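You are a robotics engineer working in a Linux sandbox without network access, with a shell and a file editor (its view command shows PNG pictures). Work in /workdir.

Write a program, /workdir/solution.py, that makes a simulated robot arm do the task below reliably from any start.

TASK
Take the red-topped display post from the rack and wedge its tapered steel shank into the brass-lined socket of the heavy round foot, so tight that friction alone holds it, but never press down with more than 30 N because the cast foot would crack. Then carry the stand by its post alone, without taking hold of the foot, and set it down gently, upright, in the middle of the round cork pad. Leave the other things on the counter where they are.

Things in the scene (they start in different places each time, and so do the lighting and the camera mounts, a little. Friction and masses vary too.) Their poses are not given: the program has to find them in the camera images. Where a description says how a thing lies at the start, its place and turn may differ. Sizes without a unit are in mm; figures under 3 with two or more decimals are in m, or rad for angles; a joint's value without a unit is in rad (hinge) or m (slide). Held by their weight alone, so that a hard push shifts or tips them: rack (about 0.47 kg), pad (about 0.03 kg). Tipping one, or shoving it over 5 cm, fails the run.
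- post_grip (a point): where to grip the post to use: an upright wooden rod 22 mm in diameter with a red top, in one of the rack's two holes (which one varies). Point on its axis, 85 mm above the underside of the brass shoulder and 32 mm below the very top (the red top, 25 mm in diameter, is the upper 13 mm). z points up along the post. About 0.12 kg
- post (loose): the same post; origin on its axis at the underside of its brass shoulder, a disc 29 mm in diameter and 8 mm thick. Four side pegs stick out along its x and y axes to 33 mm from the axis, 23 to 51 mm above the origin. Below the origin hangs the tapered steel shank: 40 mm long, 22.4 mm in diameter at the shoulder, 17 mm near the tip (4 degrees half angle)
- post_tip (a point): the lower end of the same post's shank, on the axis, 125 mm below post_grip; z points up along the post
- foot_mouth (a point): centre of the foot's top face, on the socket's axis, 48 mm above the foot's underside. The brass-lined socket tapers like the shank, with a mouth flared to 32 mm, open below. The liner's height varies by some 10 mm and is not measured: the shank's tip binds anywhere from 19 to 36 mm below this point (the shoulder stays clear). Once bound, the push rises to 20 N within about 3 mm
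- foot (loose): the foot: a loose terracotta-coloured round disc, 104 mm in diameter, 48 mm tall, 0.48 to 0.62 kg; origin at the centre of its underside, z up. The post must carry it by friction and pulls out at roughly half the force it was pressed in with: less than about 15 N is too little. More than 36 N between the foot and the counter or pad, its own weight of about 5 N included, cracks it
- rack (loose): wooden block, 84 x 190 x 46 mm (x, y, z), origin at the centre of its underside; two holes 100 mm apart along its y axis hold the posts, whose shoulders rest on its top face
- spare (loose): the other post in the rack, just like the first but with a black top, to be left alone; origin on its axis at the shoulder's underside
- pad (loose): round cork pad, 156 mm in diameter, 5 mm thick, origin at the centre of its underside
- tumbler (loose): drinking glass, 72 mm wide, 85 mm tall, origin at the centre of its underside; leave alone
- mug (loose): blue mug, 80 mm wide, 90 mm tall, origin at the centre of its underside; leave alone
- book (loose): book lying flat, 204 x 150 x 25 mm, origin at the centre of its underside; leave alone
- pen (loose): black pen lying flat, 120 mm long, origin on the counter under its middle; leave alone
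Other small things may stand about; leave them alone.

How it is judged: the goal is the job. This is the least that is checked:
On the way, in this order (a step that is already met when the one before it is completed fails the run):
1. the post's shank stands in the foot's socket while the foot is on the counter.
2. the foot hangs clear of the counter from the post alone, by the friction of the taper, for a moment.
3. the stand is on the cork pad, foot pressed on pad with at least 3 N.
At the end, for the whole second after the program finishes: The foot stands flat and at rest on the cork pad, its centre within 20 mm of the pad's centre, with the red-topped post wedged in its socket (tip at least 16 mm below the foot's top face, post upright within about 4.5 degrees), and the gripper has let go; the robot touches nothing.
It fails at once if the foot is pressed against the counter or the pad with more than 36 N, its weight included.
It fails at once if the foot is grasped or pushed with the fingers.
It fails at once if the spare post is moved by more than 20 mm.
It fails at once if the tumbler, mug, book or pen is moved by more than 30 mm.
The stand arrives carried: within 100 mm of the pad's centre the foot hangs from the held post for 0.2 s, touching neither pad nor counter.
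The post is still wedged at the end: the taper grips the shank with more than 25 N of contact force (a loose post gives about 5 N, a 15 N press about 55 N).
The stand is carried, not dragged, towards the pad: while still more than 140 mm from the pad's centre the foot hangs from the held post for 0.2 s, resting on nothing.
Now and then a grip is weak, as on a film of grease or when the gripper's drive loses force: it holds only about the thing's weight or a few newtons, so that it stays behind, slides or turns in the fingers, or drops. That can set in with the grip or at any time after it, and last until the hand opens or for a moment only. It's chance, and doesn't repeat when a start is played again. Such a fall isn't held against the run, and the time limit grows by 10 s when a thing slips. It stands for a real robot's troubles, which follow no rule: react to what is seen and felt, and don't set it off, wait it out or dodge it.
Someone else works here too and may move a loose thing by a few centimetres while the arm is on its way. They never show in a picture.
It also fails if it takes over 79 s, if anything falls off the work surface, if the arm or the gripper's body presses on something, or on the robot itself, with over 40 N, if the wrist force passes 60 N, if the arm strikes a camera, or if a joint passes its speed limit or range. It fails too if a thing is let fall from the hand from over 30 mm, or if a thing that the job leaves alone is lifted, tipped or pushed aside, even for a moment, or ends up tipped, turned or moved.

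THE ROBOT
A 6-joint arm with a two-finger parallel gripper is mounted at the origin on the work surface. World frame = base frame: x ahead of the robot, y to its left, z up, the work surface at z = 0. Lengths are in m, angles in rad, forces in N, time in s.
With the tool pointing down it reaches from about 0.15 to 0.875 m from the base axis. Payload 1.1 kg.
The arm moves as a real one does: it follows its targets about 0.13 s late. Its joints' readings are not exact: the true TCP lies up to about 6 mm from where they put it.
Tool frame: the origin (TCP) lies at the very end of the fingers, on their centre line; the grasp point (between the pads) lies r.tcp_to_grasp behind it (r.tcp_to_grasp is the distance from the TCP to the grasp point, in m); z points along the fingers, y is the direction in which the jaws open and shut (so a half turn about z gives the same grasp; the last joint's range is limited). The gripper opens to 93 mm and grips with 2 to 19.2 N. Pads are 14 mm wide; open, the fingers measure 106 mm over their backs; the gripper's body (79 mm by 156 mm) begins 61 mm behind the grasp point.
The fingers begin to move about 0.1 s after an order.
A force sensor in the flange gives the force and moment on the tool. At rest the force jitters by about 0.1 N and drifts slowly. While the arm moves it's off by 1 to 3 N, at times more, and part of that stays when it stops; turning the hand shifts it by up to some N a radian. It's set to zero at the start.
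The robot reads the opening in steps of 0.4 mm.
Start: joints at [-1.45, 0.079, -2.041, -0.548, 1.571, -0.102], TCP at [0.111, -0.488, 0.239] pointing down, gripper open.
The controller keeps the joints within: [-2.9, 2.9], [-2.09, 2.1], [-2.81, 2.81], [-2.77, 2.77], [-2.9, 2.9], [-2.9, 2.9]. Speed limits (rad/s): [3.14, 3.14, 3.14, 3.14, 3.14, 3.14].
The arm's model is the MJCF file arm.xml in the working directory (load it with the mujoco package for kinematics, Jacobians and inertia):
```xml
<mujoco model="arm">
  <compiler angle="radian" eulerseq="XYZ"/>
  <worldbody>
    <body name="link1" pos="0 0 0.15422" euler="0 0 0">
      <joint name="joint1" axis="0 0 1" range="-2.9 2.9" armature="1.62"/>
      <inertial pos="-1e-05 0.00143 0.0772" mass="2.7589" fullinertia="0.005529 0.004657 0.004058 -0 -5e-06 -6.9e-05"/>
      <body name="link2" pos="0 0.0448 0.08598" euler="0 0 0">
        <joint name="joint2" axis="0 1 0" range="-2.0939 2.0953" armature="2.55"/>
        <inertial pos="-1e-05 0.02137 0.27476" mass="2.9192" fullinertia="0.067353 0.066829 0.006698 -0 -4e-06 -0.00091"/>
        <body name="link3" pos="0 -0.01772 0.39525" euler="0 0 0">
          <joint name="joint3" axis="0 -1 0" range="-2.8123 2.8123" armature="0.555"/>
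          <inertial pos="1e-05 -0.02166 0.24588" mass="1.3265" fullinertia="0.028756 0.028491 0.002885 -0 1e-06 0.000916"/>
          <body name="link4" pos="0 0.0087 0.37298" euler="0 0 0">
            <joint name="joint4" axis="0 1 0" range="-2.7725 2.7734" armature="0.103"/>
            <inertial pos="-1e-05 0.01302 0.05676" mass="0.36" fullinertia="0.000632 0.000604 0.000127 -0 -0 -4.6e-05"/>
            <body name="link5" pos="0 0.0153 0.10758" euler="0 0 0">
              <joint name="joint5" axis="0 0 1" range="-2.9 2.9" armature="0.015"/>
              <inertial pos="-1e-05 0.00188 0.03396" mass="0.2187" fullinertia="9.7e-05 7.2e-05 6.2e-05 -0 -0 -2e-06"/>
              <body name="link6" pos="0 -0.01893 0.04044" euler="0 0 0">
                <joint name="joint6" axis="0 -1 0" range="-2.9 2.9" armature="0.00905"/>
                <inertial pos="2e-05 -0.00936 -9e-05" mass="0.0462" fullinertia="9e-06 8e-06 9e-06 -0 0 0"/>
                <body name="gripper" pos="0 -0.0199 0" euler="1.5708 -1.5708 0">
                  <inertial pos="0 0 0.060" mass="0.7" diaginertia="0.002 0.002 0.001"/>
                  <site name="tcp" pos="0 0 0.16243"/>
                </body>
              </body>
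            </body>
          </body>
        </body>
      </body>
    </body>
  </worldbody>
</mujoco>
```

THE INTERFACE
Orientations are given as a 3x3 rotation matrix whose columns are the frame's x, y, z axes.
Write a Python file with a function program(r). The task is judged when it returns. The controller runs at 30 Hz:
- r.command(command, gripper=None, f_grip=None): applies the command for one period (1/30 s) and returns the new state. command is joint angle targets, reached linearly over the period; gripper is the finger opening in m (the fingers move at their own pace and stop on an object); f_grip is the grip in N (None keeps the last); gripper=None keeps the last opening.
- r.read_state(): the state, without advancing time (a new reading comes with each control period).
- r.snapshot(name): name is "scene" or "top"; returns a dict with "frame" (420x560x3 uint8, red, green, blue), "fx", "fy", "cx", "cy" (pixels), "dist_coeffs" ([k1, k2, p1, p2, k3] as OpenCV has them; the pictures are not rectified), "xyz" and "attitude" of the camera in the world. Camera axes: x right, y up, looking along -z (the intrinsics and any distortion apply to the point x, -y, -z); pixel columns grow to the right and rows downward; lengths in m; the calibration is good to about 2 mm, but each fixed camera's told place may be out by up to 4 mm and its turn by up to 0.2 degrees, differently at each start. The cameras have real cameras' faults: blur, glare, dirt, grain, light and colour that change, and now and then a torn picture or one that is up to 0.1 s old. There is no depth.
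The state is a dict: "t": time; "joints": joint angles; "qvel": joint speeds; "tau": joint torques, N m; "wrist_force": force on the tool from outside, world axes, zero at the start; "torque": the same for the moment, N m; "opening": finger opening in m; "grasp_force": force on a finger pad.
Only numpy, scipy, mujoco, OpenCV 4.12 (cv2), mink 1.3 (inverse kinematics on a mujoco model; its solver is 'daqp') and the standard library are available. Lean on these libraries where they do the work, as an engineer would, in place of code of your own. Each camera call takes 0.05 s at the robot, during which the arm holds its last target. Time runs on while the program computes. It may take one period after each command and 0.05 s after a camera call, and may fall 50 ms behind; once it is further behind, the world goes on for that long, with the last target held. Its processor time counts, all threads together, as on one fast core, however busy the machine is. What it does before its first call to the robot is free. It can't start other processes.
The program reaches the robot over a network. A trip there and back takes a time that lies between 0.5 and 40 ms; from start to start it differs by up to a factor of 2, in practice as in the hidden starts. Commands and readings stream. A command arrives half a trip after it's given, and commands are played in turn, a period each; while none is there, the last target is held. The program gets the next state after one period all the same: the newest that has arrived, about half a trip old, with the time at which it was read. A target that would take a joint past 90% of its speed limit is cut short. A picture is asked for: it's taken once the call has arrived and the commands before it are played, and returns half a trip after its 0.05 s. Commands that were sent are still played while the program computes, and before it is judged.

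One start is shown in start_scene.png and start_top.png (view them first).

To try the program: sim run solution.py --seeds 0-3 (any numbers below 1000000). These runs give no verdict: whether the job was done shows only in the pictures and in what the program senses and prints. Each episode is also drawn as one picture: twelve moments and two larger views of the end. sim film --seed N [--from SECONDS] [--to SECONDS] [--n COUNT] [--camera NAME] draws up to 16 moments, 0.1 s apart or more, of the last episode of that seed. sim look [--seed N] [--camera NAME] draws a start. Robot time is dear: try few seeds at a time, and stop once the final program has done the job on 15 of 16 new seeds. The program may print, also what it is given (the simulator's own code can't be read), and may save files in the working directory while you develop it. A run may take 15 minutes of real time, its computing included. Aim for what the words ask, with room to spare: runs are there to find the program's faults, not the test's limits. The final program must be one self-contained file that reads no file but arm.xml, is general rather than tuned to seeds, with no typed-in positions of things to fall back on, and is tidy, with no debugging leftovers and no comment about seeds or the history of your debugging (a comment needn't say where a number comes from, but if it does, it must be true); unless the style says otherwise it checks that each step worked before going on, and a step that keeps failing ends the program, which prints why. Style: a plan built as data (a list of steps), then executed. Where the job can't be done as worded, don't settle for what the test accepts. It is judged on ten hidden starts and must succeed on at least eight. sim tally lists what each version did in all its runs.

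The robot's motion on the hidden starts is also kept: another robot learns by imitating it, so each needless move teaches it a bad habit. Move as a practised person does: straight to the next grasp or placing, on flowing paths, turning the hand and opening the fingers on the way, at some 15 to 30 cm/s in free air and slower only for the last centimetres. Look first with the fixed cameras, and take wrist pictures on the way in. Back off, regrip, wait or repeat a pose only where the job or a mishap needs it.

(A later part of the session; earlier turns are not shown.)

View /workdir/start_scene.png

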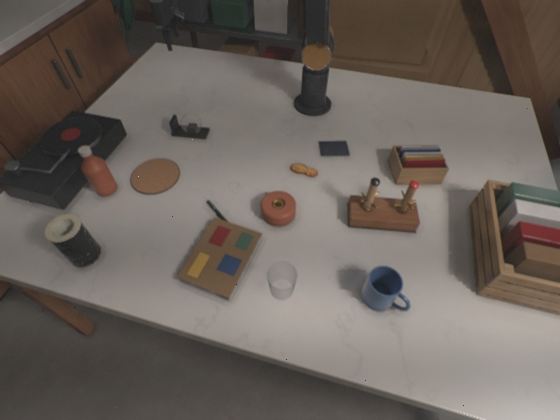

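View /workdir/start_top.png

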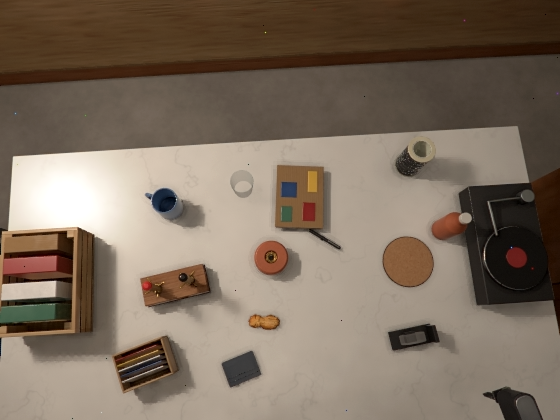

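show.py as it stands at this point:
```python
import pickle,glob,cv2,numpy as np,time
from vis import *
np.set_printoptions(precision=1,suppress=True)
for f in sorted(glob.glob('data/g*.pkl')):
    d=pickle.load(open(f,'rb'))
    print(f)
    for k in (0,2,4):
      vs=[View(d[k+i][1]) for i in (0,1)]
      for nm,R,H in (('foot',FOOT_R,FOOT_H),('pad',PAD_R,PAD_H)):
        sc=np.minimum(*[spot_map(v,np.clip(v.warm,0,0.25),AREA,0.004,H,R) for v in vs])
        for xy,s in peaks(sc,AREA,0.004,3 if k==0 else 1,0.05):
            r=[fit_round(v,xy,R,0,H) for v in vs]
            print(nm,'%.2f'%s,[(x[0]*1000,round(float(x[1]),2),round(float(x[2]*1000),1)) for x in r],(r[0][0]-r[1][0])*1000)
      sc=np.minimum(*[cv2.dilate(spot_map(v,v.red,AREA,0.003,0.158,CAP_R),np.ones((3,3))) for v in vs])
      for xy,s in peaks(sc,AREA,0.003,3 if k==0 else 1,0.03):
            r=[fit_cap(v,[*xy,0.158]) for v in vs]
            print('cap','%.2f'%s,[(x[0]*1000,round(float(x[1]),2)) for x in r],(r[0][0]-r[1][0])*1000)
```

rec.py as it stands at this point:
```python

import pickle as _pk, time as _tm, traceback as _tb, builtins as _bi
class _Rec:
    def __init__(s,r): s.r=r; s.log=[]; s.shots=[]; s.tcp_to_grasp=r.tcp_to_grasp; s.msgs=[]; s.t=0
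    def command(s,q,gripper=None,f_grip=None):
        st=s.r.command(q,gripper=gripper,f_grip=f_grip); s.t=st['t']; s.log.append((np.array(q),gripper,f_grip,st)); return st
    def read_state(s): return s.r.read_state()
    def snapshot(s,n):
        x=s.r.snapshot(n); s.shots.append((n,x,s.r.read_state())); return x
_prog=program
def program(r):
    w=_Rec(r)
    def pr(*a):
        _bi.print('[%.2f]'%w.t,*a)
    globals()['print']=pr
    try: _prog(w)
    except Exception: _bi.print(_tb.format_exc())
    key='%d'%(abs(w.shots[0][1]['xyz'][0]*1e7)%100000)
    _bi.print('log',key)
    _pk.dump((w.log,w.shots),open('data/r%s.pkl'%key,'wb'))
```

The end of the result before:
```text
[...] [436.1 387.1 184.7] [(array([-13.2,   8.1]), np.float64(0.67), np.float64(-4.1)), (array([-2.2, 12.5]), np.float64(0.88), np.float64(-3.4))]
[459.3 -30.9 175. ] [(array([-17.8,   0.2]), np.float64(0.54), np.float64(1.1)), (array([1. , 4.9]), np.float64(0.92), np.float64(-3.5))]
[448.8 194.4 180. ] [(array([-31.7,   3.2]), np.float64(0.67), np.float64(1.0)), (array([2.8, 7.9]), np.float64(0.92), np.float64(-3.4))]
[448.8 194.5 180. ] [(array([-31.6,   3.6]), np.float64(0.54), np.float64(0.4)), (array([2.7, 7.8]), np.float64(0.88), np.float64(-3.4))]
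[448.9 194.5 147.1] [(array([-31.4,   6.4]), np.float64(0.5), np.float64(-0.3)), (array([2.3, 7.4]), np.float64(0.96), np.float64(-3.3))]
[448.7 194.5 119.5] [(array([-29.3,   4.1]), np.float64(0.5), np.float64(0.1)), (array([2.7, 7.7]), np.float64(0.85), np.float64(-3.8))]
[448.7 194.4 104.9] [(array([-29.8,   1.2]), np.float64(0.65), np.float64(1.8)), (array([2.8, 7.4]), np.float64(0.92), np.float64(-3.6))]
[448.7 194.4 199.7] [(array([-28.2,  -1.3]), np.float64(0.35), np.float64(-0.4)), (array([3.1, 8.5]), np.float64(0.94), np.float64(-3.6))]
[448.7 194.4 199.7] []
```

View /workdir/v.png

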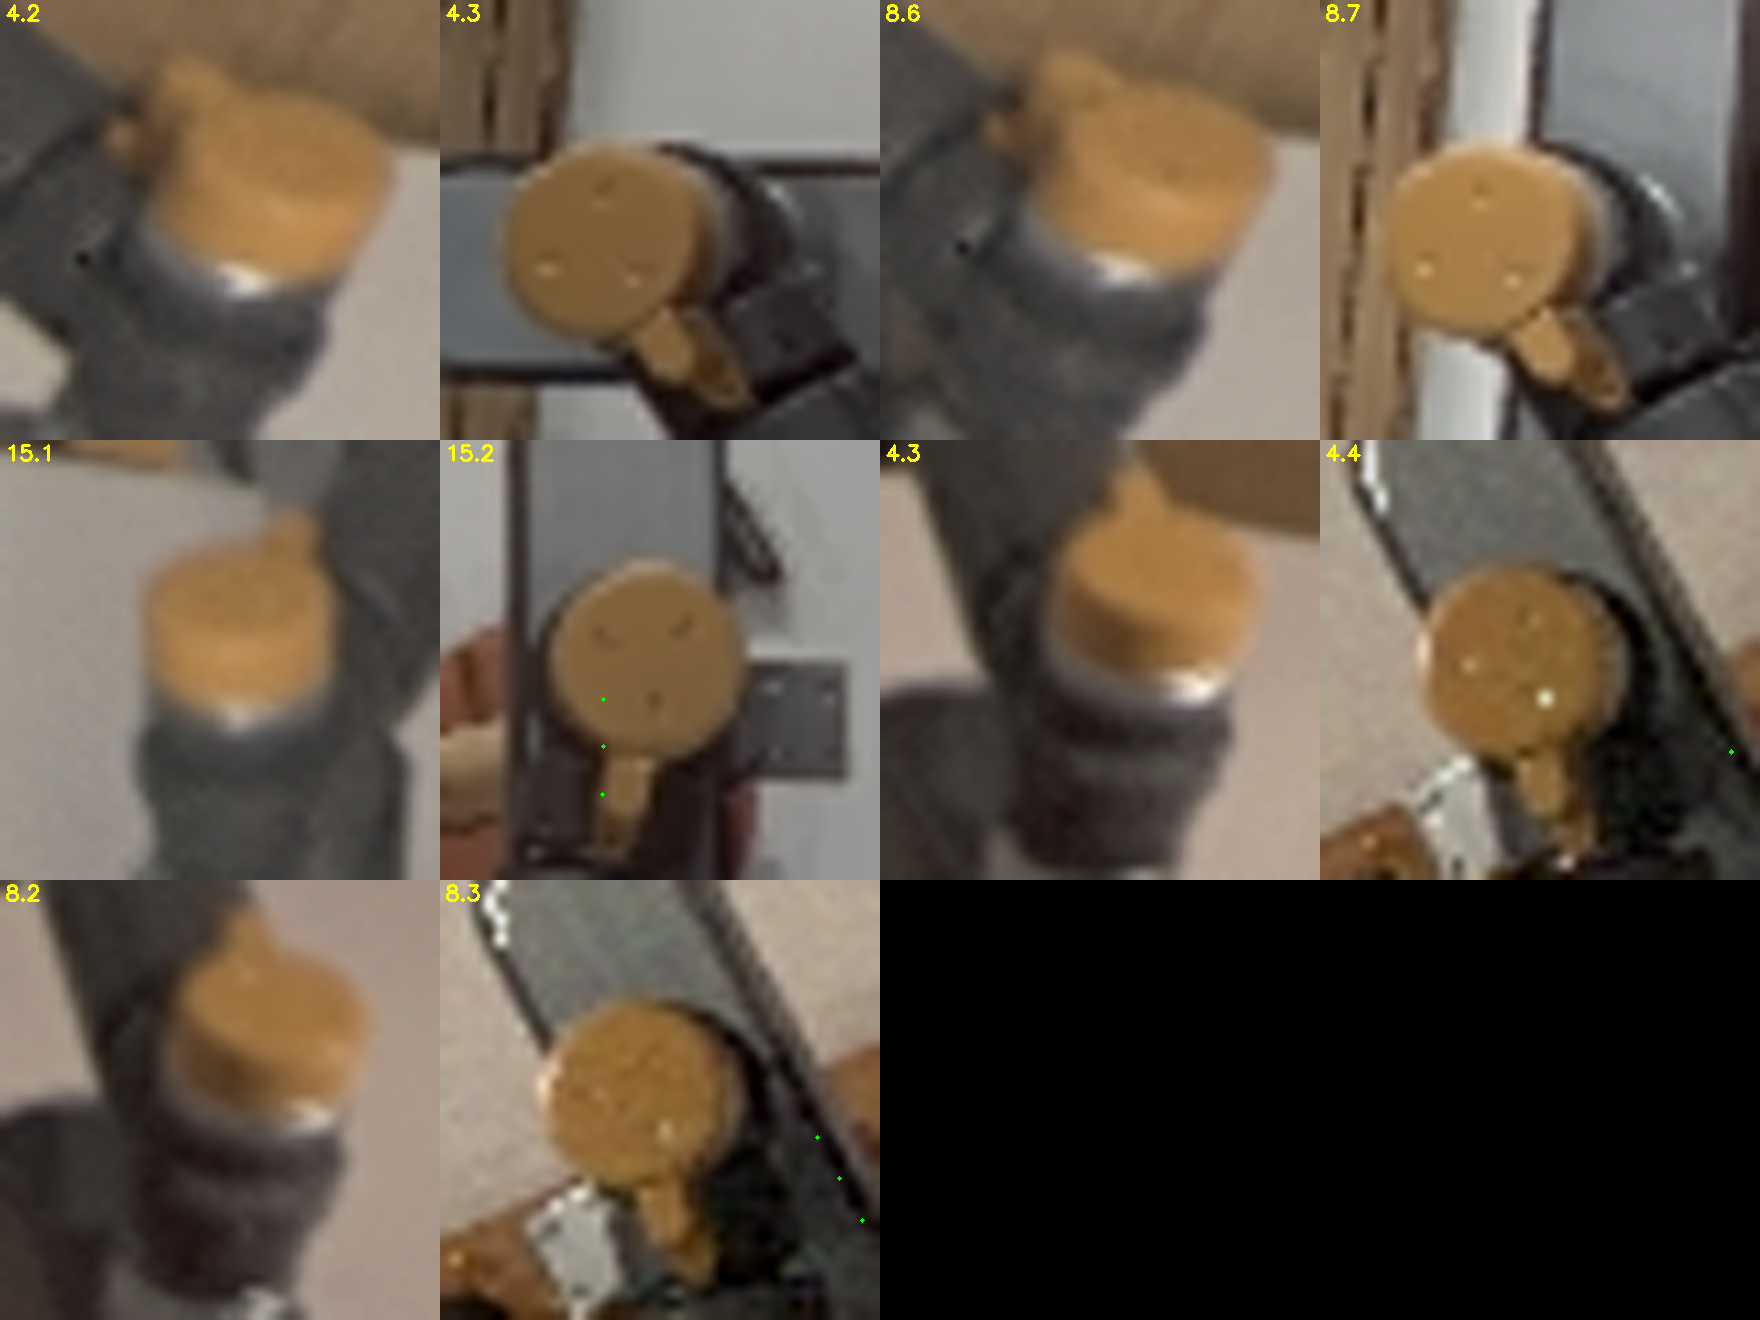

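```bash
cd /workdir; cat > solution.py <<'E'
"""Wedge the red-topped post into the foot, then carry the stand to the cork pad.

The job is the list PLAN at the end of the file. Every step checks its own result and, if
that is bad, raises a Setback which names the step to go on from.
"""
from collections import Counter, deque, namedtuple

import cv2
import mink
import mujoco
import numpy as np
from scipy.optimize import least_squares
from scipy.spatial.transform import Rotation

cv2.setNumThreads(1)

DT = 1 / 30
UP = np.array([0.0, 0.0, 1.0])
CAMERAS = ("scene", "top")
COUNTER = (0.15, 0.85, -0.60, 0.60)     # part of the counter that is searched: x from, to, y from, to

# The things. Heights on the post count from the underside of its shoulder.
Cylinder = namedtuple("Cylinder", "radius low high")
FOOT = Cylinder(0.052, 0.0, 0.048)
PAD = Cylinder(0.078, 0.0, 0.005)
RACK_TOP, HOLE_SPACING = 0.046, 0.100
SHANK, POST_TOP = 0.040, 0.117
CAP_RADIUS, CAP_MIDDLE = 0.0125, 0.1115
BIND_DEPTHS = (0.019, 0.036)

# The robot.
WRIST_CAP = Cylinder(0.019, 0.214, 0.234)       # gold motor cover on the tool axis, above the TCP
JOINT_STIFFNESS = np.array([1600.0, 1600.0, 950.0, 365.0, 365.0, 365.0])    # N m / rad

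# How the job is done.
GRIP_HEIGHT = 0.058     # finger ends just above the pegs: the pads bear on the rod, not on the wider red top
OPEN, GRIP_FORCE = 0.052, 19.2
PRESS_FORCE, PRESS_LIMIT = 24.0, 27.0
TIP_TRAVEL_HEIGHT = 0.105       # clears the mug, the tumbler and the spare's pegs
SPARE_CLEARANCE = 0.065
CARRY_HEIGHT = 0.035            # clears the book
FREE_SPEED, CARRY_SPEED, NEAR_SPEED, TOUCH_SPEED = 0.28, 0.20, 0.10, 0.02
MAX_TRIES = 4


class Setback(Exception):
    """A step did not work. `resume` is the step to go on from."""

    def __init__(self, why, resume):
        super().__init__(why)
        self.resume = resume


def unit(v):
    return v / np.linalg.norm(v, axis=-1, keepdims=True)


def at(xy, z):
    return np.array([xy[0], xy[1], z])


def apart(a, b):
    """Horizontal distance."""
    return np.linalg.norm(a[:2] - b[:2])


# ---------------------------------------------------------------------------------- seeing

def grid(area, step, z):
    x, y = np.meshgrid(np.arange(area[0], area[1], step), np.arange(area[2], area[3], step), indexing="ij")
    return np.stack([x, y, np.full_like(x, z)], -1)


def around(xy, reach):
    return xy[0] - reach, xy[0] + reach + 1e-6, xy[1] - reach, xy[1] + reach + 1e-6


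def warmth(rgb):
    """About 0 for the counter and for grey things, over 0.2 for wood, cork, brass and terracotta."""
    return (rgb[..., 0] - rgb[..., 2]) / (rgb[..., 0] + rgb[..., 2] + 0.1)


def redness(rgb):
    r, g, b = rgb[..., 0], rgb[..., 1], rgb[..., 2]
    return (r - g - 1.5 * np.abs(g - b)) / (r + g + 0.1)


class View:
    """A picture, balanced so that the counter is white, that is read at points of the world."""

    def __init__(self, shot, shift=0.0):
        self.eye = np.asarray(shot["xyz"], float) + shift
        self.axes = np.asarray(shot["attitude"], float) * [1, -1, -1]
        self.focal = np.array([shot["fx"], shot["fy"]])
        self.centre = np.array([shot["cx"], shot["cy"]])
        self.distortion = np.asarray(shot["dist_coeffs"], float)
        self.rgb = cv2.GaussianBlur(shot["frame"].astype(np.float32), (0, 0), 0.7)
        counter = self.colour(grid(COUNTER, 0.025, 0.0)).reshape(-1, 3)
        light = counter.sum(1)
        self.rgb /= np.median(counter[light >= np.percentile(light, 35)], axis=0) + 1

    def project(self, points):
        p = (points - self.eye) @ self.axes
        x, y = p[..., 0] / p[..., 2], p[..., 1] / p[..., 2]
        k1, k2, p1, p2, k3 = self.distortion
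        s = x * x + y * y
        k = 1 + s * (k1 + s * (k2 + s * k3))
        bent = np.stack([x * k + 2 * p1 * x * y + p2 * (s + 2 * x * x),
                         y * k + 2 * p2 * x * y + p1 * (s + 2 * y * y)], -1)
        return bent * self.focal + self.centre

    def colour(self, points):
        """Colours seen at an (m, n, 3) array of points."""
        return cv2.remap(self.rgb, self.project(points).astype(np.float32), None, cv2.INTER_LINEAR,
                         borderMode=cv2.BORDER_REPLICATE)

    def slant(self, point):
        """Horizontal run per unit of height along the line of sight through a point."""
        return (self.eye[:2] - point[:2]) / (self.eye[2] - point[2])


def peaks(score, points, count, spacing):
    """The best few points of a score map, no two of them closer than `spacing`."""
    score = score.copy()
    for _ in range(count):
        best = np.unravel_index(score.argmax(), score.shape)
        yield points[best].copy(), score[best]
        score[np.linalg.norm(points - points[best], axis=-1) < spacing] = -np.inf


def outline(view, xy, shape, count):
    """Points on the silhouette of an upright cylinder, and their outward directions."""
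    angle = np.linspace(0, 2 * np.pi, count, endpoint=False)
    out = np.stack([np.cos(angle), np.sin(angle), np.zeros(count)], -1)
    near_side = out[:, :2] @ (view.eye[:2] - xy) > shape.radius
    return np.column_stack([xy + shape.radius * out[:, :2], np.where(near_side, shape.low, shape.high)]), out


def outline_map(view, area, step, shape):
    """For each place in an area, how much of a warm cylinder's outline shows there."""
    flat = warmth(view.colour(grid(area, step, shape.high)))
    middle = np.array([area[0] + area[1], area[2] + area[3]]) / 2
    rim, out = outline(view, middle, shape, 32)
    score = np.zeros_like(flat)
    for point, direction in zip(rim, out):
        offset = point[:2] + view.slant(point) * (shape.high - point[2]) - middle
        inner, outer = [cv2.warpAffine(flat, np.array([[1, 0, -y], [0, 1, -x]]), flat.shape[::-1],
                                       borderMode=cv2.BORDER_REPLICATE)
                        for x, y in ((offset + gap * direction[:2]) / step for gap in (-0.009, 0.005))]
        score += np.clip(inner - outer, 0, 0.12)
    return score


def fit_cylinder(view, xy, shape):
    """Fit the outline of a warm cylinder near xy. Returns its place and the share of outline found."""
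    xy = np.array(xy[:2])
    for reach in (0.016, 0.009):
        rim, out = outline(view, xy, shape, 48)
        run = np.arange(-reach, reach + 1e-6, 0.0005)
        rgb = view.colour(rim[:, None] + run[:, None] * out[:, None])
        profile = cv2.GaussianBlur(rgb[..., 0] - rgb[..., 2], (0, 0), 2, sigmaY=0.5)
        drop = profile[:, :-12] - profile[:, 12:]
        found = drop.max(1) > 0.03
        edge = run[6:-6][drop.argmax(1)][found]
        model = np.column_stack([out[found, :2], np.ones(found.sum())])     # shift in x and y, change of radius
        system, wanted = np.vstack([model, np.diag([0.01, 0.01, 1.0])]), np.append(edge, np.zeros(3))
        fit = least_squares(lambda p: system @ p - wanted, np.zeros(3), lambda p: system,
                            loss="cauchy", f_scale=0.001, xtol=1e-3).x
        xy += fit[:2]
    return xy, np.sum(np.abs(model @ fit - edge) < 0.002) / len(rim)


def find_cylinder(views, area, shape, least):
    """The place of a cylinder in each view, or None if less than `least` of its outline is found."""
    step = 0.004
    score = sum(outline_map(view, area, step, shape) for view in views)
    best, places = least, None
    for point, _ in peaks(score, grid(area, step, 0.0), 2, 0.03):
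        fits = [fit_cylinder(view, point, shape) for view in views]
        share = min(share for _, share in fits)
        if share > best and apart(fits[0][0], fits[-1][0]) < 0.02:
            best, places = share, [xy for xy, _ in fits]
    return places


def spot_map(flat, step):
    """Contrast between a disc the size of a post's top and the ring round it."""
    n = int(1.25 * CAP_RADIUS / step) + 3
    radius = np.hypot(*np.mgrid[-n:n + 1, -n:n + 1]) * step
    disc, ring = radius < CAP_RADIUS, (radius > CAP_RADIUS + step) & (radius <= n * step)
    return cv2.filter2D(flat, -1, disc / disc.sum() - ring / ring.sum())


def fit_cap(view, point):
    """Centre of the red spot near a point, at that point's height, and the spot's contrast."""
    for _ in range(3):
        points = grid(around(point, 0.024), 0.0015, point[2])
        red = view.colour(points) @ [1, -2, 1]
        radius = np.linalg.norm(points - point, axis=-1)
        ground = np.percentile(red[radius > 0.019], 70)
        contrast = np.percentile(red[radius < 0.012], 85) - ground
        if contrast < 0.02:
            break
        weight = np.clip((red - ground) / contrast - 0.35, 0, 0.4) * (radius < 0.02)
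        point = np.tensordot(weight, points) / weight.sum()
    return point, contrast


def find_cap(views, area, z):
    """The red top at height z as each view places it, or None."""
    step = 0.003
    points = grid(area, step, z)
    score = np.min([cv2.dilate(spot_map(redness(view.colour(points)), step), np.ones((3, 3))) for view in views], 0)
    for point, strength in peaks(score, points, 4, 0.03):
        fits = [fit_cap(view, point) for view in views]
        if strength > 0.04 and min(contrast for _, contrast in fits) > 0.12 and apart(fits[0][0], fits[-1][0]) < 0.017:
            return [place for place, _ in fits]
    return None


def find_cap_over(view, xy, surface):
    """The red top of a post that stands in the foot at xy, or None."""
    lowest = surface + FOOT.high + SHANK + CAP_MIDDLE - BIND_DEPTHS[1] - 0.004
    middle = at(xy, lowest + 0.014)
    found = find_cap([view], around(middle, 0.03), middle[2])
    if found is None:
        return None
    slant = view.slant(found[0])
    rise = slant @ (xy - found[0][:2]) / (slant @ slant)
    cap = found[0] + np.append(slant, 1) * rise
    return cap if apart(cap, xy) < 0.012 and abs(rise) < 0.022 else None


def find_spare(views, post):
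    """The black top, one hole spacing from the red one and with the rack under it."""
    angle = np.linspace(0, 2 * np.pi, 180, endpoint=False)
    along = np.stack([np.cos(angle), np.sin(angle), 0 * angle], -1)[:, None]
    ring = along[::15, 0]
    top = at(post, RACK_TOP + CAP_MIDDLE) + HOLE_SPACING * along
    wood = (at(post, RACK_TOP) + along * np.repeat([0.03, 0.06, 0.09, 0.12], 2)[:, None]
            + np.cross(UP, along) * np.tile([-0.03, 0.03], 4)[:, None])
    score = 0
    for view in views:
        dark, light = (view.colour(top + radius * ring)[..., 0].mean(1) for radius in (0.006, 0.02))
        score = score + (light - dark) / (light + dark) + 2 * np.clip(warmth(view.colour(wood)), 0, 0.15).mean(1)
    return top[score.argmax(), 0, :2]


def post_match(view, origins, axes, length):
    """How well a post shows at each of some poses, from its tip to `length` above its shoulder (0 to 1)."""
    heights = np.concatenate([[-0.034, -0.025, -0.016, -0.008, 0.002], np.arange(0.011, length, 0.009)])
    wooden = heights > 0
    radii = np.where(wooden, np.where(heights < 0.008, 0.0145, 0.011), 0.0112 + 0.07 * heights)[:, None]
    side = unit(np.cross(axes, view.eye - origins))
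    front, side = np.cross(side, axes)[:, None], side[:, None]
    centres = origins[:, None] + axes[:, None] * heights[:, None]
    warm = np.clip(warmth(view.colour(centres + front * radii)) / 0.2, 0, 1)
    edges = sum(np.tanh(np.abs(view.colour(centres + sign * side * (radii - 0.003))
                               - view.colour(centres + sign * side * (radii + 0.003))).sum(-1) / 0.6).mean(1)
                for sign in (-1, 1))
    return (warm[:, wooden].mean(1) - warm[:, ~wooden].mean(1) + edges) / 3


def grid_search(score, middle, spans, counts):
    """Maximise score(array of parameter rows) on a grid, then on finer grids round the best."""
    for _ in range(4):
        axes = [np.linspace(m - s, m + s, n) for m, s, n in zip(middle, spans, counts)]
        rows = np.stack(np.meshgrid(*axes), -1).reshape(-1, len(axes))
        values = score(rows)
        middle = rows[values.argmax()]
        spans, counts = [1.4 * s / (n - 1) for s, n in zip(spans, counts)], [3] * len(axes)
    return middle, values.max()


def find_held_post(view, grasp, frame):
    """Fit a post that hangs from the grasp point, slid along itself and turned about the jaws' axis.

    Returns its origin, its axis and how well it matches.
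    """
    def poses(rows):
        hang, turn, sideways = rows.T[..., None]
        axes = np.sin(turn) * frame[:, 0] - np.cos(turn) * frame[:, 2]
        return grasp + sideways * frame[:, 0] - hang * axes, axes

    best, match = grid_search(lambda rows: post_match(view, *poses(rows), 0.05),
                              (0.088, 0.0, 0.0), (0.036, 0.56, 0.004), (13, 21, 3))
    origins, axes = poses(best[None])
    return origins[0], axes[0], match


# ---------------------------------------------------------------------------------- moving

def pointing_down(yaw):
    """Tool frame with the fingers down and the jaws opening along the heading `yaw`."""
    c, s = np.cos(yaw), np.sin(yaw)
    return np.array([[-s, c, 0], [c, s, 0], [0, 0, -1.0]])


def rounded(points, corner):
    """A dense path along straight legs, with each corner cut by a parabola."""
    path = [points[0]]
    u = np.linspace(0, 1, 30)[:, None]
    for k in range(1, len(points) - 1):
        ends = []
        for other, is_end in ((points[k - 1], k == 1), (points[k + 1], k == len(points) - 2)):
            leg = other - points[k]
            ends.append(points[k] + leg * min(0.95 if is_end else 0.5, corner / (np.linalg.norm(leg) + 1e-9)))
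        path.extend((1 - u) ** 2 * ends[0] + 2 * u * (1 - u) * points[k] + u ** 2 * ends[1])
    path = np.array(path + [points[-1]])
    run = np.append(0, np.cumsum(np.linalg.norm(np.diff(path, axis=0), axis=1)))
    even = np.linspace(0, run[-1], max(int(run[-1] / 0.002), 8))
    return np.column_stack([np.interp(even, run, axis) for axis in path.T]), even


def timed(path, run, speeds, accel):
    """Share of the path covered after each period. `speeds`: at the start, at most, at the end."""
    ds = run[1]
    bend = np.linalg.norm(np.diff(path, 2, axis=0), axis=1) / ds ** 2
    square = np.concatenate([[speeds[0] ** 2], np.minimum(speeds[1] ** 2, accel / (bend + 1e-9)), [speeds[2] ** 2]])
    gain = 2 * accel * run
    square = np.minimum(np.minimum.accumulate(square - gain) + gain,
                        np.minimum.accumulate((square + gain)[::-1])[::-1] - gain)
    speed = np.sqrt(np.maximum(square, 0))
    times = np.append(0, np.cumsum(2 * ds / (speed[:-1] + speed[1:])))
    return np.interp(np.linspace(0, times[-1], int(np.ceil(times[-1] / DT)) + 1)[1:], times, run / run[-1])


class Arm:
    """Moves the TCP in the cameras' frame, which lies `offset` from where the joint readings put it."""

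    def __init__(self, r):
        self.r = r
        model = mujoco.MjModel.from_xml_path("arm.xml")
        self.wanted, self.sensed = mink.Configuration(model), mink.Configuration(model)
        self.task = mink.FrameTask("tcp", "site", position_cost=1.0, orientation_cost=1.0)
        self.offset, self.velocity, self.tare = np.zeros(3), np.zeros(3), np.zeros(3)
        self.forces = deque(maxlen=30)
        self.opening, self.grip = None, None
        self.take(r.read_state())
        self.wanted.update(self.state["joints"])
        self.target, self.frame = self.pose()

    def take(self, state):
        self.state = state
        self.forces.append(np.array(state["wrist_force"]))

    def pose(self):
        self.sensed.update(self.state["joints"])
        tcp = self.sensed.get_transform_frame_to_world("tcp", "site")
        return tcp.translation() + self.offset, tcp.rotation().as_matrix()

    def correct(self, error):
        """Take into account that the TCP was seen `error` away from where it was believed to be."""
        self.offset, self.target = self.offset + error, self.target + error

    def force(self, periods=1):
        return np.mean(list(self.forces)[-periods:], axis=0) - self.tare

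    def zero_force(self, periods):
        self.tare = self.tare + self.force(periods)

    def step(self, target, frame=None, load=0.0):
        """One period. `load`, an upward force on the tool, is kept from bending the hand aside."""
        self.velocity, self.target = (target - self.target) / DT, target
        self.frame = self.frame if frame is None else frame
        self.task.set_target(mink.SE3.from_rotation_and_translation(mink.SO3.from_matrix(self.frame), target - self.offset))
        for _ in range(2):
            self.wanted.integrate_inplace(mink.solve_ik(self.wanted, [self.task], 1.0, "daqp", damping=1e-8), 1.0)
        joints = self.wanted.q
        if load:
            jacobian = np.zeros((6, 6))
            mujoco.mj_jacSite(self.wanted.model, self.wanted.data, jacobian[:3], jacobian[3:], 0)
            give = jacobian @ (jacobian[2] * load / JOINT_STIFFNESS)
            give[2] = 0
            joints = joints - np.linalg.solve(jacobian, give)
        self.take(self.r.command(joints, gripper=self.opening, f_grip=self.grip))

    def follow(self, points, speed, frame=None, end_speed=0.0, accel=0.7, corner=0.05, until=None):
        """Flow through the points, turning to `frame` on the way. True if `until` cut the move short."""
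        path, run = rounded([self.target, *points], corner)
        if run[-1] < 1e-4:
            return False
        start = self.frame
        turn = Rotation.from_matrix(start.T @ (start if frame is None else frame)).as_rotvec()
        speed = min(speed, 0.9 * run[-1] / (np.linalg.norm(turn) + 1e-9))
        first = max(0.0, self.velocity @ unit(path[1] - path[0]))
        for share in timed(path, run, (first, speed, end_speed), accel):
            point = np.array([np.interp(share * run[-1], run, axis) for axis in path.T])
            self.step(point, start @ Rotation.from_rotvec(turn * share * share * (3 - 2 * share)).as_matrix())
            if until and until():
                return True
        self.velocity = unit(path[-1] - path[-2]) * end_speed
        return False

    def brake(self):
        periods = int(np.linalg.norm(self.velocity) / (1.5 * DT)) + 1
        for velocity in np.linspace(self.velocity, np.zeros(3), periods + 1)[1:]:
            self.step(self.target + velocity * DT)

    def hold(self, seconds, until=None):
        for _ in range(round(seconds / DT)):
            self.step(self.target)
            if until and until():
                break


# ---------------------------------------------------------------------------------- the job

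class Job:
    """What is known of the scene, and the steps of the plan."""

    def __init__(self, r):
        self.r, self.arm = r, Arm(r)
        self.shifts = dict.fromkeys(CAMERAS, np.zeros(3))
        self.foot = self.pad = self.spare = None
        self.cap = None             # middle of the red top, where it was last seen
        self.post_in = "rack"       # or "hand", "socket"
        self.wedged = False
        self.heading = None         # tool frame for gripping the upright post
        self.hand_seen = False
        self.tip = None             # the held post's tip in the tool frame
        self.grip_width = None
        self.grip_sound = False
        self.rest_height = None     # TCP height at which the held stand rests on the counter

    # Looking and feeling.

    def look(self, camera):
        view = View(self.r.snapshot(camera), self.shifts[camera])
        self.arm.take(self.r.read_state())
        return view

    def look_again(self, xy, shape, view):
        """Where a round thing stands now: the known place, unless it has been moved. None if unseen."""
        place, share = fit_cylinder(view, xy, shape)
        print('again', (place-xy)*1000, share)
        if share > 0.45 and apart(place, xy) < 0.004:
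            return xy
        places = find_cylinder([view], around(xy, shape.radius + 0.09), shape, 0.4)
        return places and places[0]

    def locate_hand(self, views):
        """Measure, by the wrist's gold cover, where the cameras see the hand."""
        tcp, _ = self.arm.pose()
        cover = Cylinder(WRIST_CAP.radius, tcp[2] + WRIST_CAP.low, tcp[2] + WRIST_CAP.high)
        rows, errors = [np.diag([0.05, 0.05, 0.5])], [np.zeros(3)]
        for view in views:
            place, share = fit_cylinder(view, fit_cylinder(view, tcp, cover)[0], cover)
            print('hand', (place-tcp[:2])*1000, share)
            if share > 0.5 and apart(place, tcp) < 0.025:
                slant = view.slant(at(place, cover.high))
                trust = np.linalg.inv(np.eye(2) + np.outer(slant, slant))
                rows.append(trust @ np.column_stack([np.eye(2), -slant]))
                errors.append(trust @ (place - tcp[:2]))
        self.arm.correct(np.linalg.lstsq(np.vstack(rows), np.concatenate(errors), rcond=None)[0])
        self.hand_seen = len(rows) > 1
        print('offset', self.arm.offset*1000)

    def hand_empty(self):
        return self.arm.state["opening"] < 0.015

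    def slipped(self):
        """The fingers part when the wider red top slides down between them."""
        state = self.arm.state
        return abs(state["opening"] - self.grip_width) > 0.0006 or state["grasp_force"] < 0.5 * GRIP_FORCE

    def open_hand(self):
        arm = self.arm
        arm.opening = OPEN
        arm.hold(1.0, until=lambda: arm.state["opening"] > 0.032)

    def lower_until_borne(self, lowest, load):
        """Lower slowly until the upward force reaches `load`. False if nothing was met."""
        arm = self.arm
        return arm.follow([at(arm.target, min(lowest, arm.target[2] - 0.001))], TOUCH_SPEED,
                          until=lambda: arm.force(2)[2] > load)

    def route(self, goal, height):
        """Waypoints at a height from here to above the goal, bowed round the spare post if need be."""
        here = self.arm.target[:2]
        points = [at(goal, height)]
        along = unit(goal - here)
        across = np.array([-along[1], along[0]])
        ahead, aside = (self.spare - here) @ along, (self.spare - here) @ across
        if 0 < ahead < apart(goal, here) and abs(aside) < SPARE_CLEARANCE:
            points.insert(0, at(self.spare - np.copysign(SPARE_CLEARANCE + 0.015, aside) * across, height))
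        return points

    # The steps.

    def survey(self):
        views = [self.look(camera) for camera in CAMERAS]
        found = {"foot": find_cylinder(views, COUNTER, FOOT, 0.6),
                 "pad": find_cylinder(views, COUNTER, PAD, 0.6),
                 "red top": find_cap(views, COUNTER, RACK_TOP + CAP_MIDDLE)}
        for name, places in found.items():
            if places is None:
                raise Setback(f"the {name} is not to be seen", "survey")
        gaps = np.array([top[:2] - scene[:2] for scene, top in found.values()])
        print('gaps', gaps.ravel()*1000)
        if np.ptp(gaps, axis=0).max() > 0.006:
            raise Setback("the two cameras disagree", "survey")
        self.shifts["scene"] = at(gaps.mean(0), 0.0)
        self.foot, self.pad, cap = ((scene[:2] + gaps.mean(0) + 2 * top[:2]) / 3 for scene, top in found.values())
        self.cap = at(cap, RACK_TOP + CAP_MIDDLE)
        self.spare = find_spare(views, cap)
        # With the jaws at 45 degrees to the scene camera, it sees the red top between the fingers
        # and also sees a post that turns in them.
        sight = views[0].eye[:2] - cap
        frames = [pointing_down(np.arctan2(sight[1], sight[0]) + np.pi / 4 + half) for half in (0, np.pi)]
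        self.heading = max(frames, key=lambda frame: frame[:, 1] @ self.arm.frame[:, 1])
        print('foot', self.foot, 'pad', self.pad, 'cap', cap, 'spare', self.spare)

    def reach_post(self):
        arm = self.arm
        arm.opening = OPEN
        above = self.cap + 0.035 * UP
        if apart(arm.target, above) > 0.06:
            arm.follow([above + 0.04 * UP, above], FREE_SPEED, self.heading, corner=0.12)
        else:
            arm.follow([at(arm.target, above[2]), above], NEAR_SPEED, self.heading, corner=0.015)
        arm.hold(2 * DT)
        scene = self.look("scene")
        if not self.hand_seen:
            self.locate_hand([scene, self.look("top")])
        found = find_cap([scene], around(self.cap, 0.08), self.cap[2])
        if found is None:
            raise Setback("the red top is not where it was", "search")
        moved = found[0] - self.cap
        print('cap moved', moved*1000)
        if np.linalg.norm(moved) > 0.005:
            self.cap = found[0]
            self.spare = self.spare + moved[:2]
            raise Setback("the post has been moved", "reach post")

    def grip_post(self):
        arm = self.arm
        grip = self.cap + (GRIP_HEIGHT - CAP_MIDDLE) * UP
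        arm.zero_force(3)
        over = [at(grip, self.cap[2] + 0.012)] if arm.target[2] > self.cap[2] + 0.02 else []
        if arm.follow([*over, grip], 0.14, corner=0.02, until=lambda: arm.force(2)[2] > 6):
            arm.follow([at(arm.target, self.cap[2] + 0.035)], NEAR_SPEED)
            raise Setback("the fingers met something on the way down", "search")
        arm.opening, arm.grip = 0.0, GRIP_FORCE
        arm.hold(1.2, until=lambda: arm.state["grasp_force"] > 0.8 * GRIP_FORCE)
        arm.hold(2 * DT)
        self.grip_width = arm.state["opening"]
        print('grip', self.grip_width, arm.state['grasp_force'], arm.force(2))
        if not 0.019 < self.grip_width < 0.027:
            self.open_hand()
            raise Setback("the fingers did not close on the post", "reach post")
        if self.slipped():
            self.open_hand()
            raise Setback("the grip is weak", "grip post")
        arm.zero_force(2)
        self.tip, self.grip_sound = (GRIP_HEIGHT + SHANK) * UP, True

    def bring_post(self):
        arm = self.arm
        start = arm.target
        travel, hover = TIP_TRAVEL_HEIGHT + self.tip[2], FOOT.high + 0.02 + self.tip[2]
        clear = RACK_TOP + 0.012 + self.tip[2]
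        points = [at(start, clear), at(start, travel), *self.route(self.foot, travel), at(self.foot, hover)]
        if arm.follow(points, 0.25, corner=0.06, until=self.slipped):
            print('SLIP in bring')
            if apart(arm.target, start) < 0.001 and not self.hand_empty():
                arm.brake()
                arm.follow([start], 0.05, until=lambda: arm.force(2)[2] > 4)
                self.open_hand()
                raise Setback("the post slipped as it was lifted", "grip post")
            self.grip_sound = False
            arm.follow(self.route(self.foot, travel + 0.01), 0.25, until=self.hand_empty)
        if self.hand_empty():
            arm.brake()
            raise Setback("the post has dropped", "search")
        self.post_in = "hand"

    def aim_post(self):
        arm = self.arm
        view = self.look("scene")
        if self.hand_empty():
            raise Setback("the post has dropped", "search")
        tcp, frame = arm.pose()
        origin, axis, match = find_held_post(view, tcp - self.r.tcp_to_grasp * frame[:, 2], frame)
        tip = frame.T @ (origin - SHANK * axis - tcp)
        print('held', tip*1000, np.degrees(axis@frame[:,0]), match)
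        foot = self.look_again(self.foot, FOOT, view)
        if foot is None:
            raise Setback("the foot is not to be seen", "aim post")
        moved, self.foot = apart(foot, self.foot), foot
        if moved > 0.008:
            arm.follow([at(foot, arm.target[2])], NEAR_SPEED)
            raise Setback("the foot has been moved", "aim post")

    def wedge(self):
        arm = self.arm
        tip = arm.frame @ self.tip

        def depth():
            return FOOT.high - (arm.pose()[0] + tip)[2]

        if self.post_in == "hand":
            arm.zero_force(2)
            arm.follow([at(self.foot, FOOT.high + 0.008) - tip, at(self.foot, FOOT.high + 0.002) - tip], 0.06,
                       end_speed=TOUCH_SPEED, accel=0.4, corner=0.006, until=lambda: arm.force(2)[2] > 5)
            arm.zero_force(10)
        bound, held = None, 0
        for _ in range(round(6 / DT)):
            force = arm.force(2)
            push = force[2]
            if push > 5 and depth() < BIND_DEPTHS[0] - 0.011:
                arm.follow([at(arm.target, FOOT.high + 0.02 - tip[2])], NEAR_SPEED)
                raise Setback("the shank missed the socket", "aim post")
            bound = (bound or depth()) if push > 4 else None
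            held = held + 1 if push > PRESS_FORCE - 1.5 else 0
            if held >= 4 or push > PRESS_LIMIT:
                self.wedged = True
                break
            if depth() > min(BIND_DEPTHS[1] + 0.012, (bound or 1) + 0.009):
                break
            yielding = 0.003 * (force[:2] - np.clip(force[:2], -1.5, 1.5))
            sinking = min(TOUCH_SPEED, 0.0009 * (PRESS_FORCE - push))
            arm.step(arm.target + at(yielding, -sinking) * DT, load=max(push, 0.0))
        print('pressed', force, depth(), bound, arm.target[:2]-self.foot)
        self.post_in, self.rest_height = "socket", arm.pose()[0][2]
        for share in np.linspace(1, 0, 11)[1:]:
            arm.step(arm.target + UP * (self.rest_height - arm.target[2]) / (10 * share + 1), load=max(push, 0.0) * share)
        if not self.wedged:
            self.open_hand()
            raise Setback("the post slid in the fingers before it was tight", "reach post")

    def carry(self):
        arm = self.arm
        height = self.rest_height + CARRY_HEIGHT + 0.003
        start = arm.target
        arm.follow([at(start, height - 0.012)], 0.06, end_speed=0.06, accel=0.4)
        print('weight', arm.force(4))
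        arm.follow([at(start, height), at(self.pad, height), at(self.pad, height - 0.012)], CARRY_SPEED, accel=0.45, corner=0.04)
        print('weight', arm.force(4))

    def aim_stand(self):
        pad = self.look_again(self.pad, PAD, self.look("scene"))

    def set_down(self):
        arm = self.arm
        rest = self.rest_height + PAD.high
        arm.follow([at(self.pad, rest + 0.008)], 0.05, end_speed=TOUCH_SPEED, accel=0.4)
        self.lower_until_borne(rest - 0.012, -1.5)
        print('down', arm.pose()[0][2] - rest)

    def let_go(self):
        arm = self.arm
        self.open_hand()
        arm.follow([arm.target + 0.095 * UP], 0.15)

    def inspect(self):
        view = self.look("scene")
        print(fit_cylinder(view, self.pad, Cylinder(0.052, 0.005, 0.053)), find_cap_over(view, self.pad, PAD.high))

    def search(self):
        raise Setback("lost", "search")


Step = namedtuple("Step", "name action needed", defaults=[lambda job: True])

PLAN = [
    Step("survey", Job.survey),
    Step("search", Job.search, lambda job: False),
    Step("reach post", Job.reach_post),
    Step("grip post", Job.grip_post),
    Step("bring post", Job.bring_post, lambda job: job.post_in != "socket"),
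    Step("aim post", Job.aim_post, lambda job: job.post_in != "socket"),
    Step("wedge", Job.wedge, lambda job: not job.wedged),
    Step("carry", Job.carry),
    Step("aim stand", Job.aim_stand),
    Step("set down", Job.set_down),
    Step("let go", Job.let_go),
    Step("inspect", Job.inspect),
]


def program(r):
    job, setbacks = Job(r), Counter()
    names = [step.name for step in PLAN]
    index, resumed = 0, False
    while index < len(PLAN):
        step = PLAN[index]
        try:
            if resumed or step.needed(job):
                step.action(job)
            index, resumed = index + 1, False
        except Setback as setback:
            setbacks[step.name] += 1
            print(f"{step.name}: {setback}")
            if setbacks[step.name] >= MAX_TRIES:
                print(f"Giving up: '{step.name}' has failed {MAX_TRIES} times.")
                return
            index, resumed = names.index(setback.resume), True
    print("Done: the stand is on the pad.")
E
cat > t.py <<'E'
import pickle,glob,time,numpy as np
from solution import *
np.set_printoptions(precision=1,suppress=True)
for f in sorted(glob.glob('data/g*.pkl')):
    d=pickle.load(open(f,'rb'))
    t=time.process_time()
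    vs=[View(d[i][1]) for i in (0,1)]
    a=find_cylinder(vs,COUNTER,FOOT,.6),find_cylinder(vs,COUNTER,PAD,.6),find_cap(vs,COUNTER,RACK_TOP+CAP_MIDDLE)
    print([np.array(x).ravel()*1000 for x in a],find_spare(vs,a[2][1])*1000,time.process_time()-t)
E
python t.py; sed -i 's/^import pickle as _pk/np.set_printoptions(precision=4,suppress=True)\nimport pickle as _pk/' rec.py
```

```text
[array([557.5,  92.4, 554.7,  90.5]), array([ 546.3, -235.3,  544.2, -239.5]), array([598.8, 307.8, 157.5, 597. , 305.3, 157.5])] [600.5 405.3] 1.6848260819999998
[array([463.5, -33. , 455.2, -29.6]), array([ 478.1, -232.7,  470. , -229.6]), array([440.8, 385.1, 157.5, 431.1, 389.6, 157.5])] [458.6 293.5] 0.6629147099999999
[array([538.2, -39. , 537.8, -37.3]), array([ 388.3, -223.1,  387.9, -222.3]), array([561.3, 284.9, 157.5, 561.4, 286.5, 157.5])] [520.7 195.1] 0.8327770350000003
[array([ 596.7, -119.6,  601.2, -121.3]), array([ 530.1, -392. ,  533.7, -394.8]), array([446.6, 194.6, 157.5, 450.4, 194.5, 157.5])] [403.5 282.8] 0.28892219899999994
```

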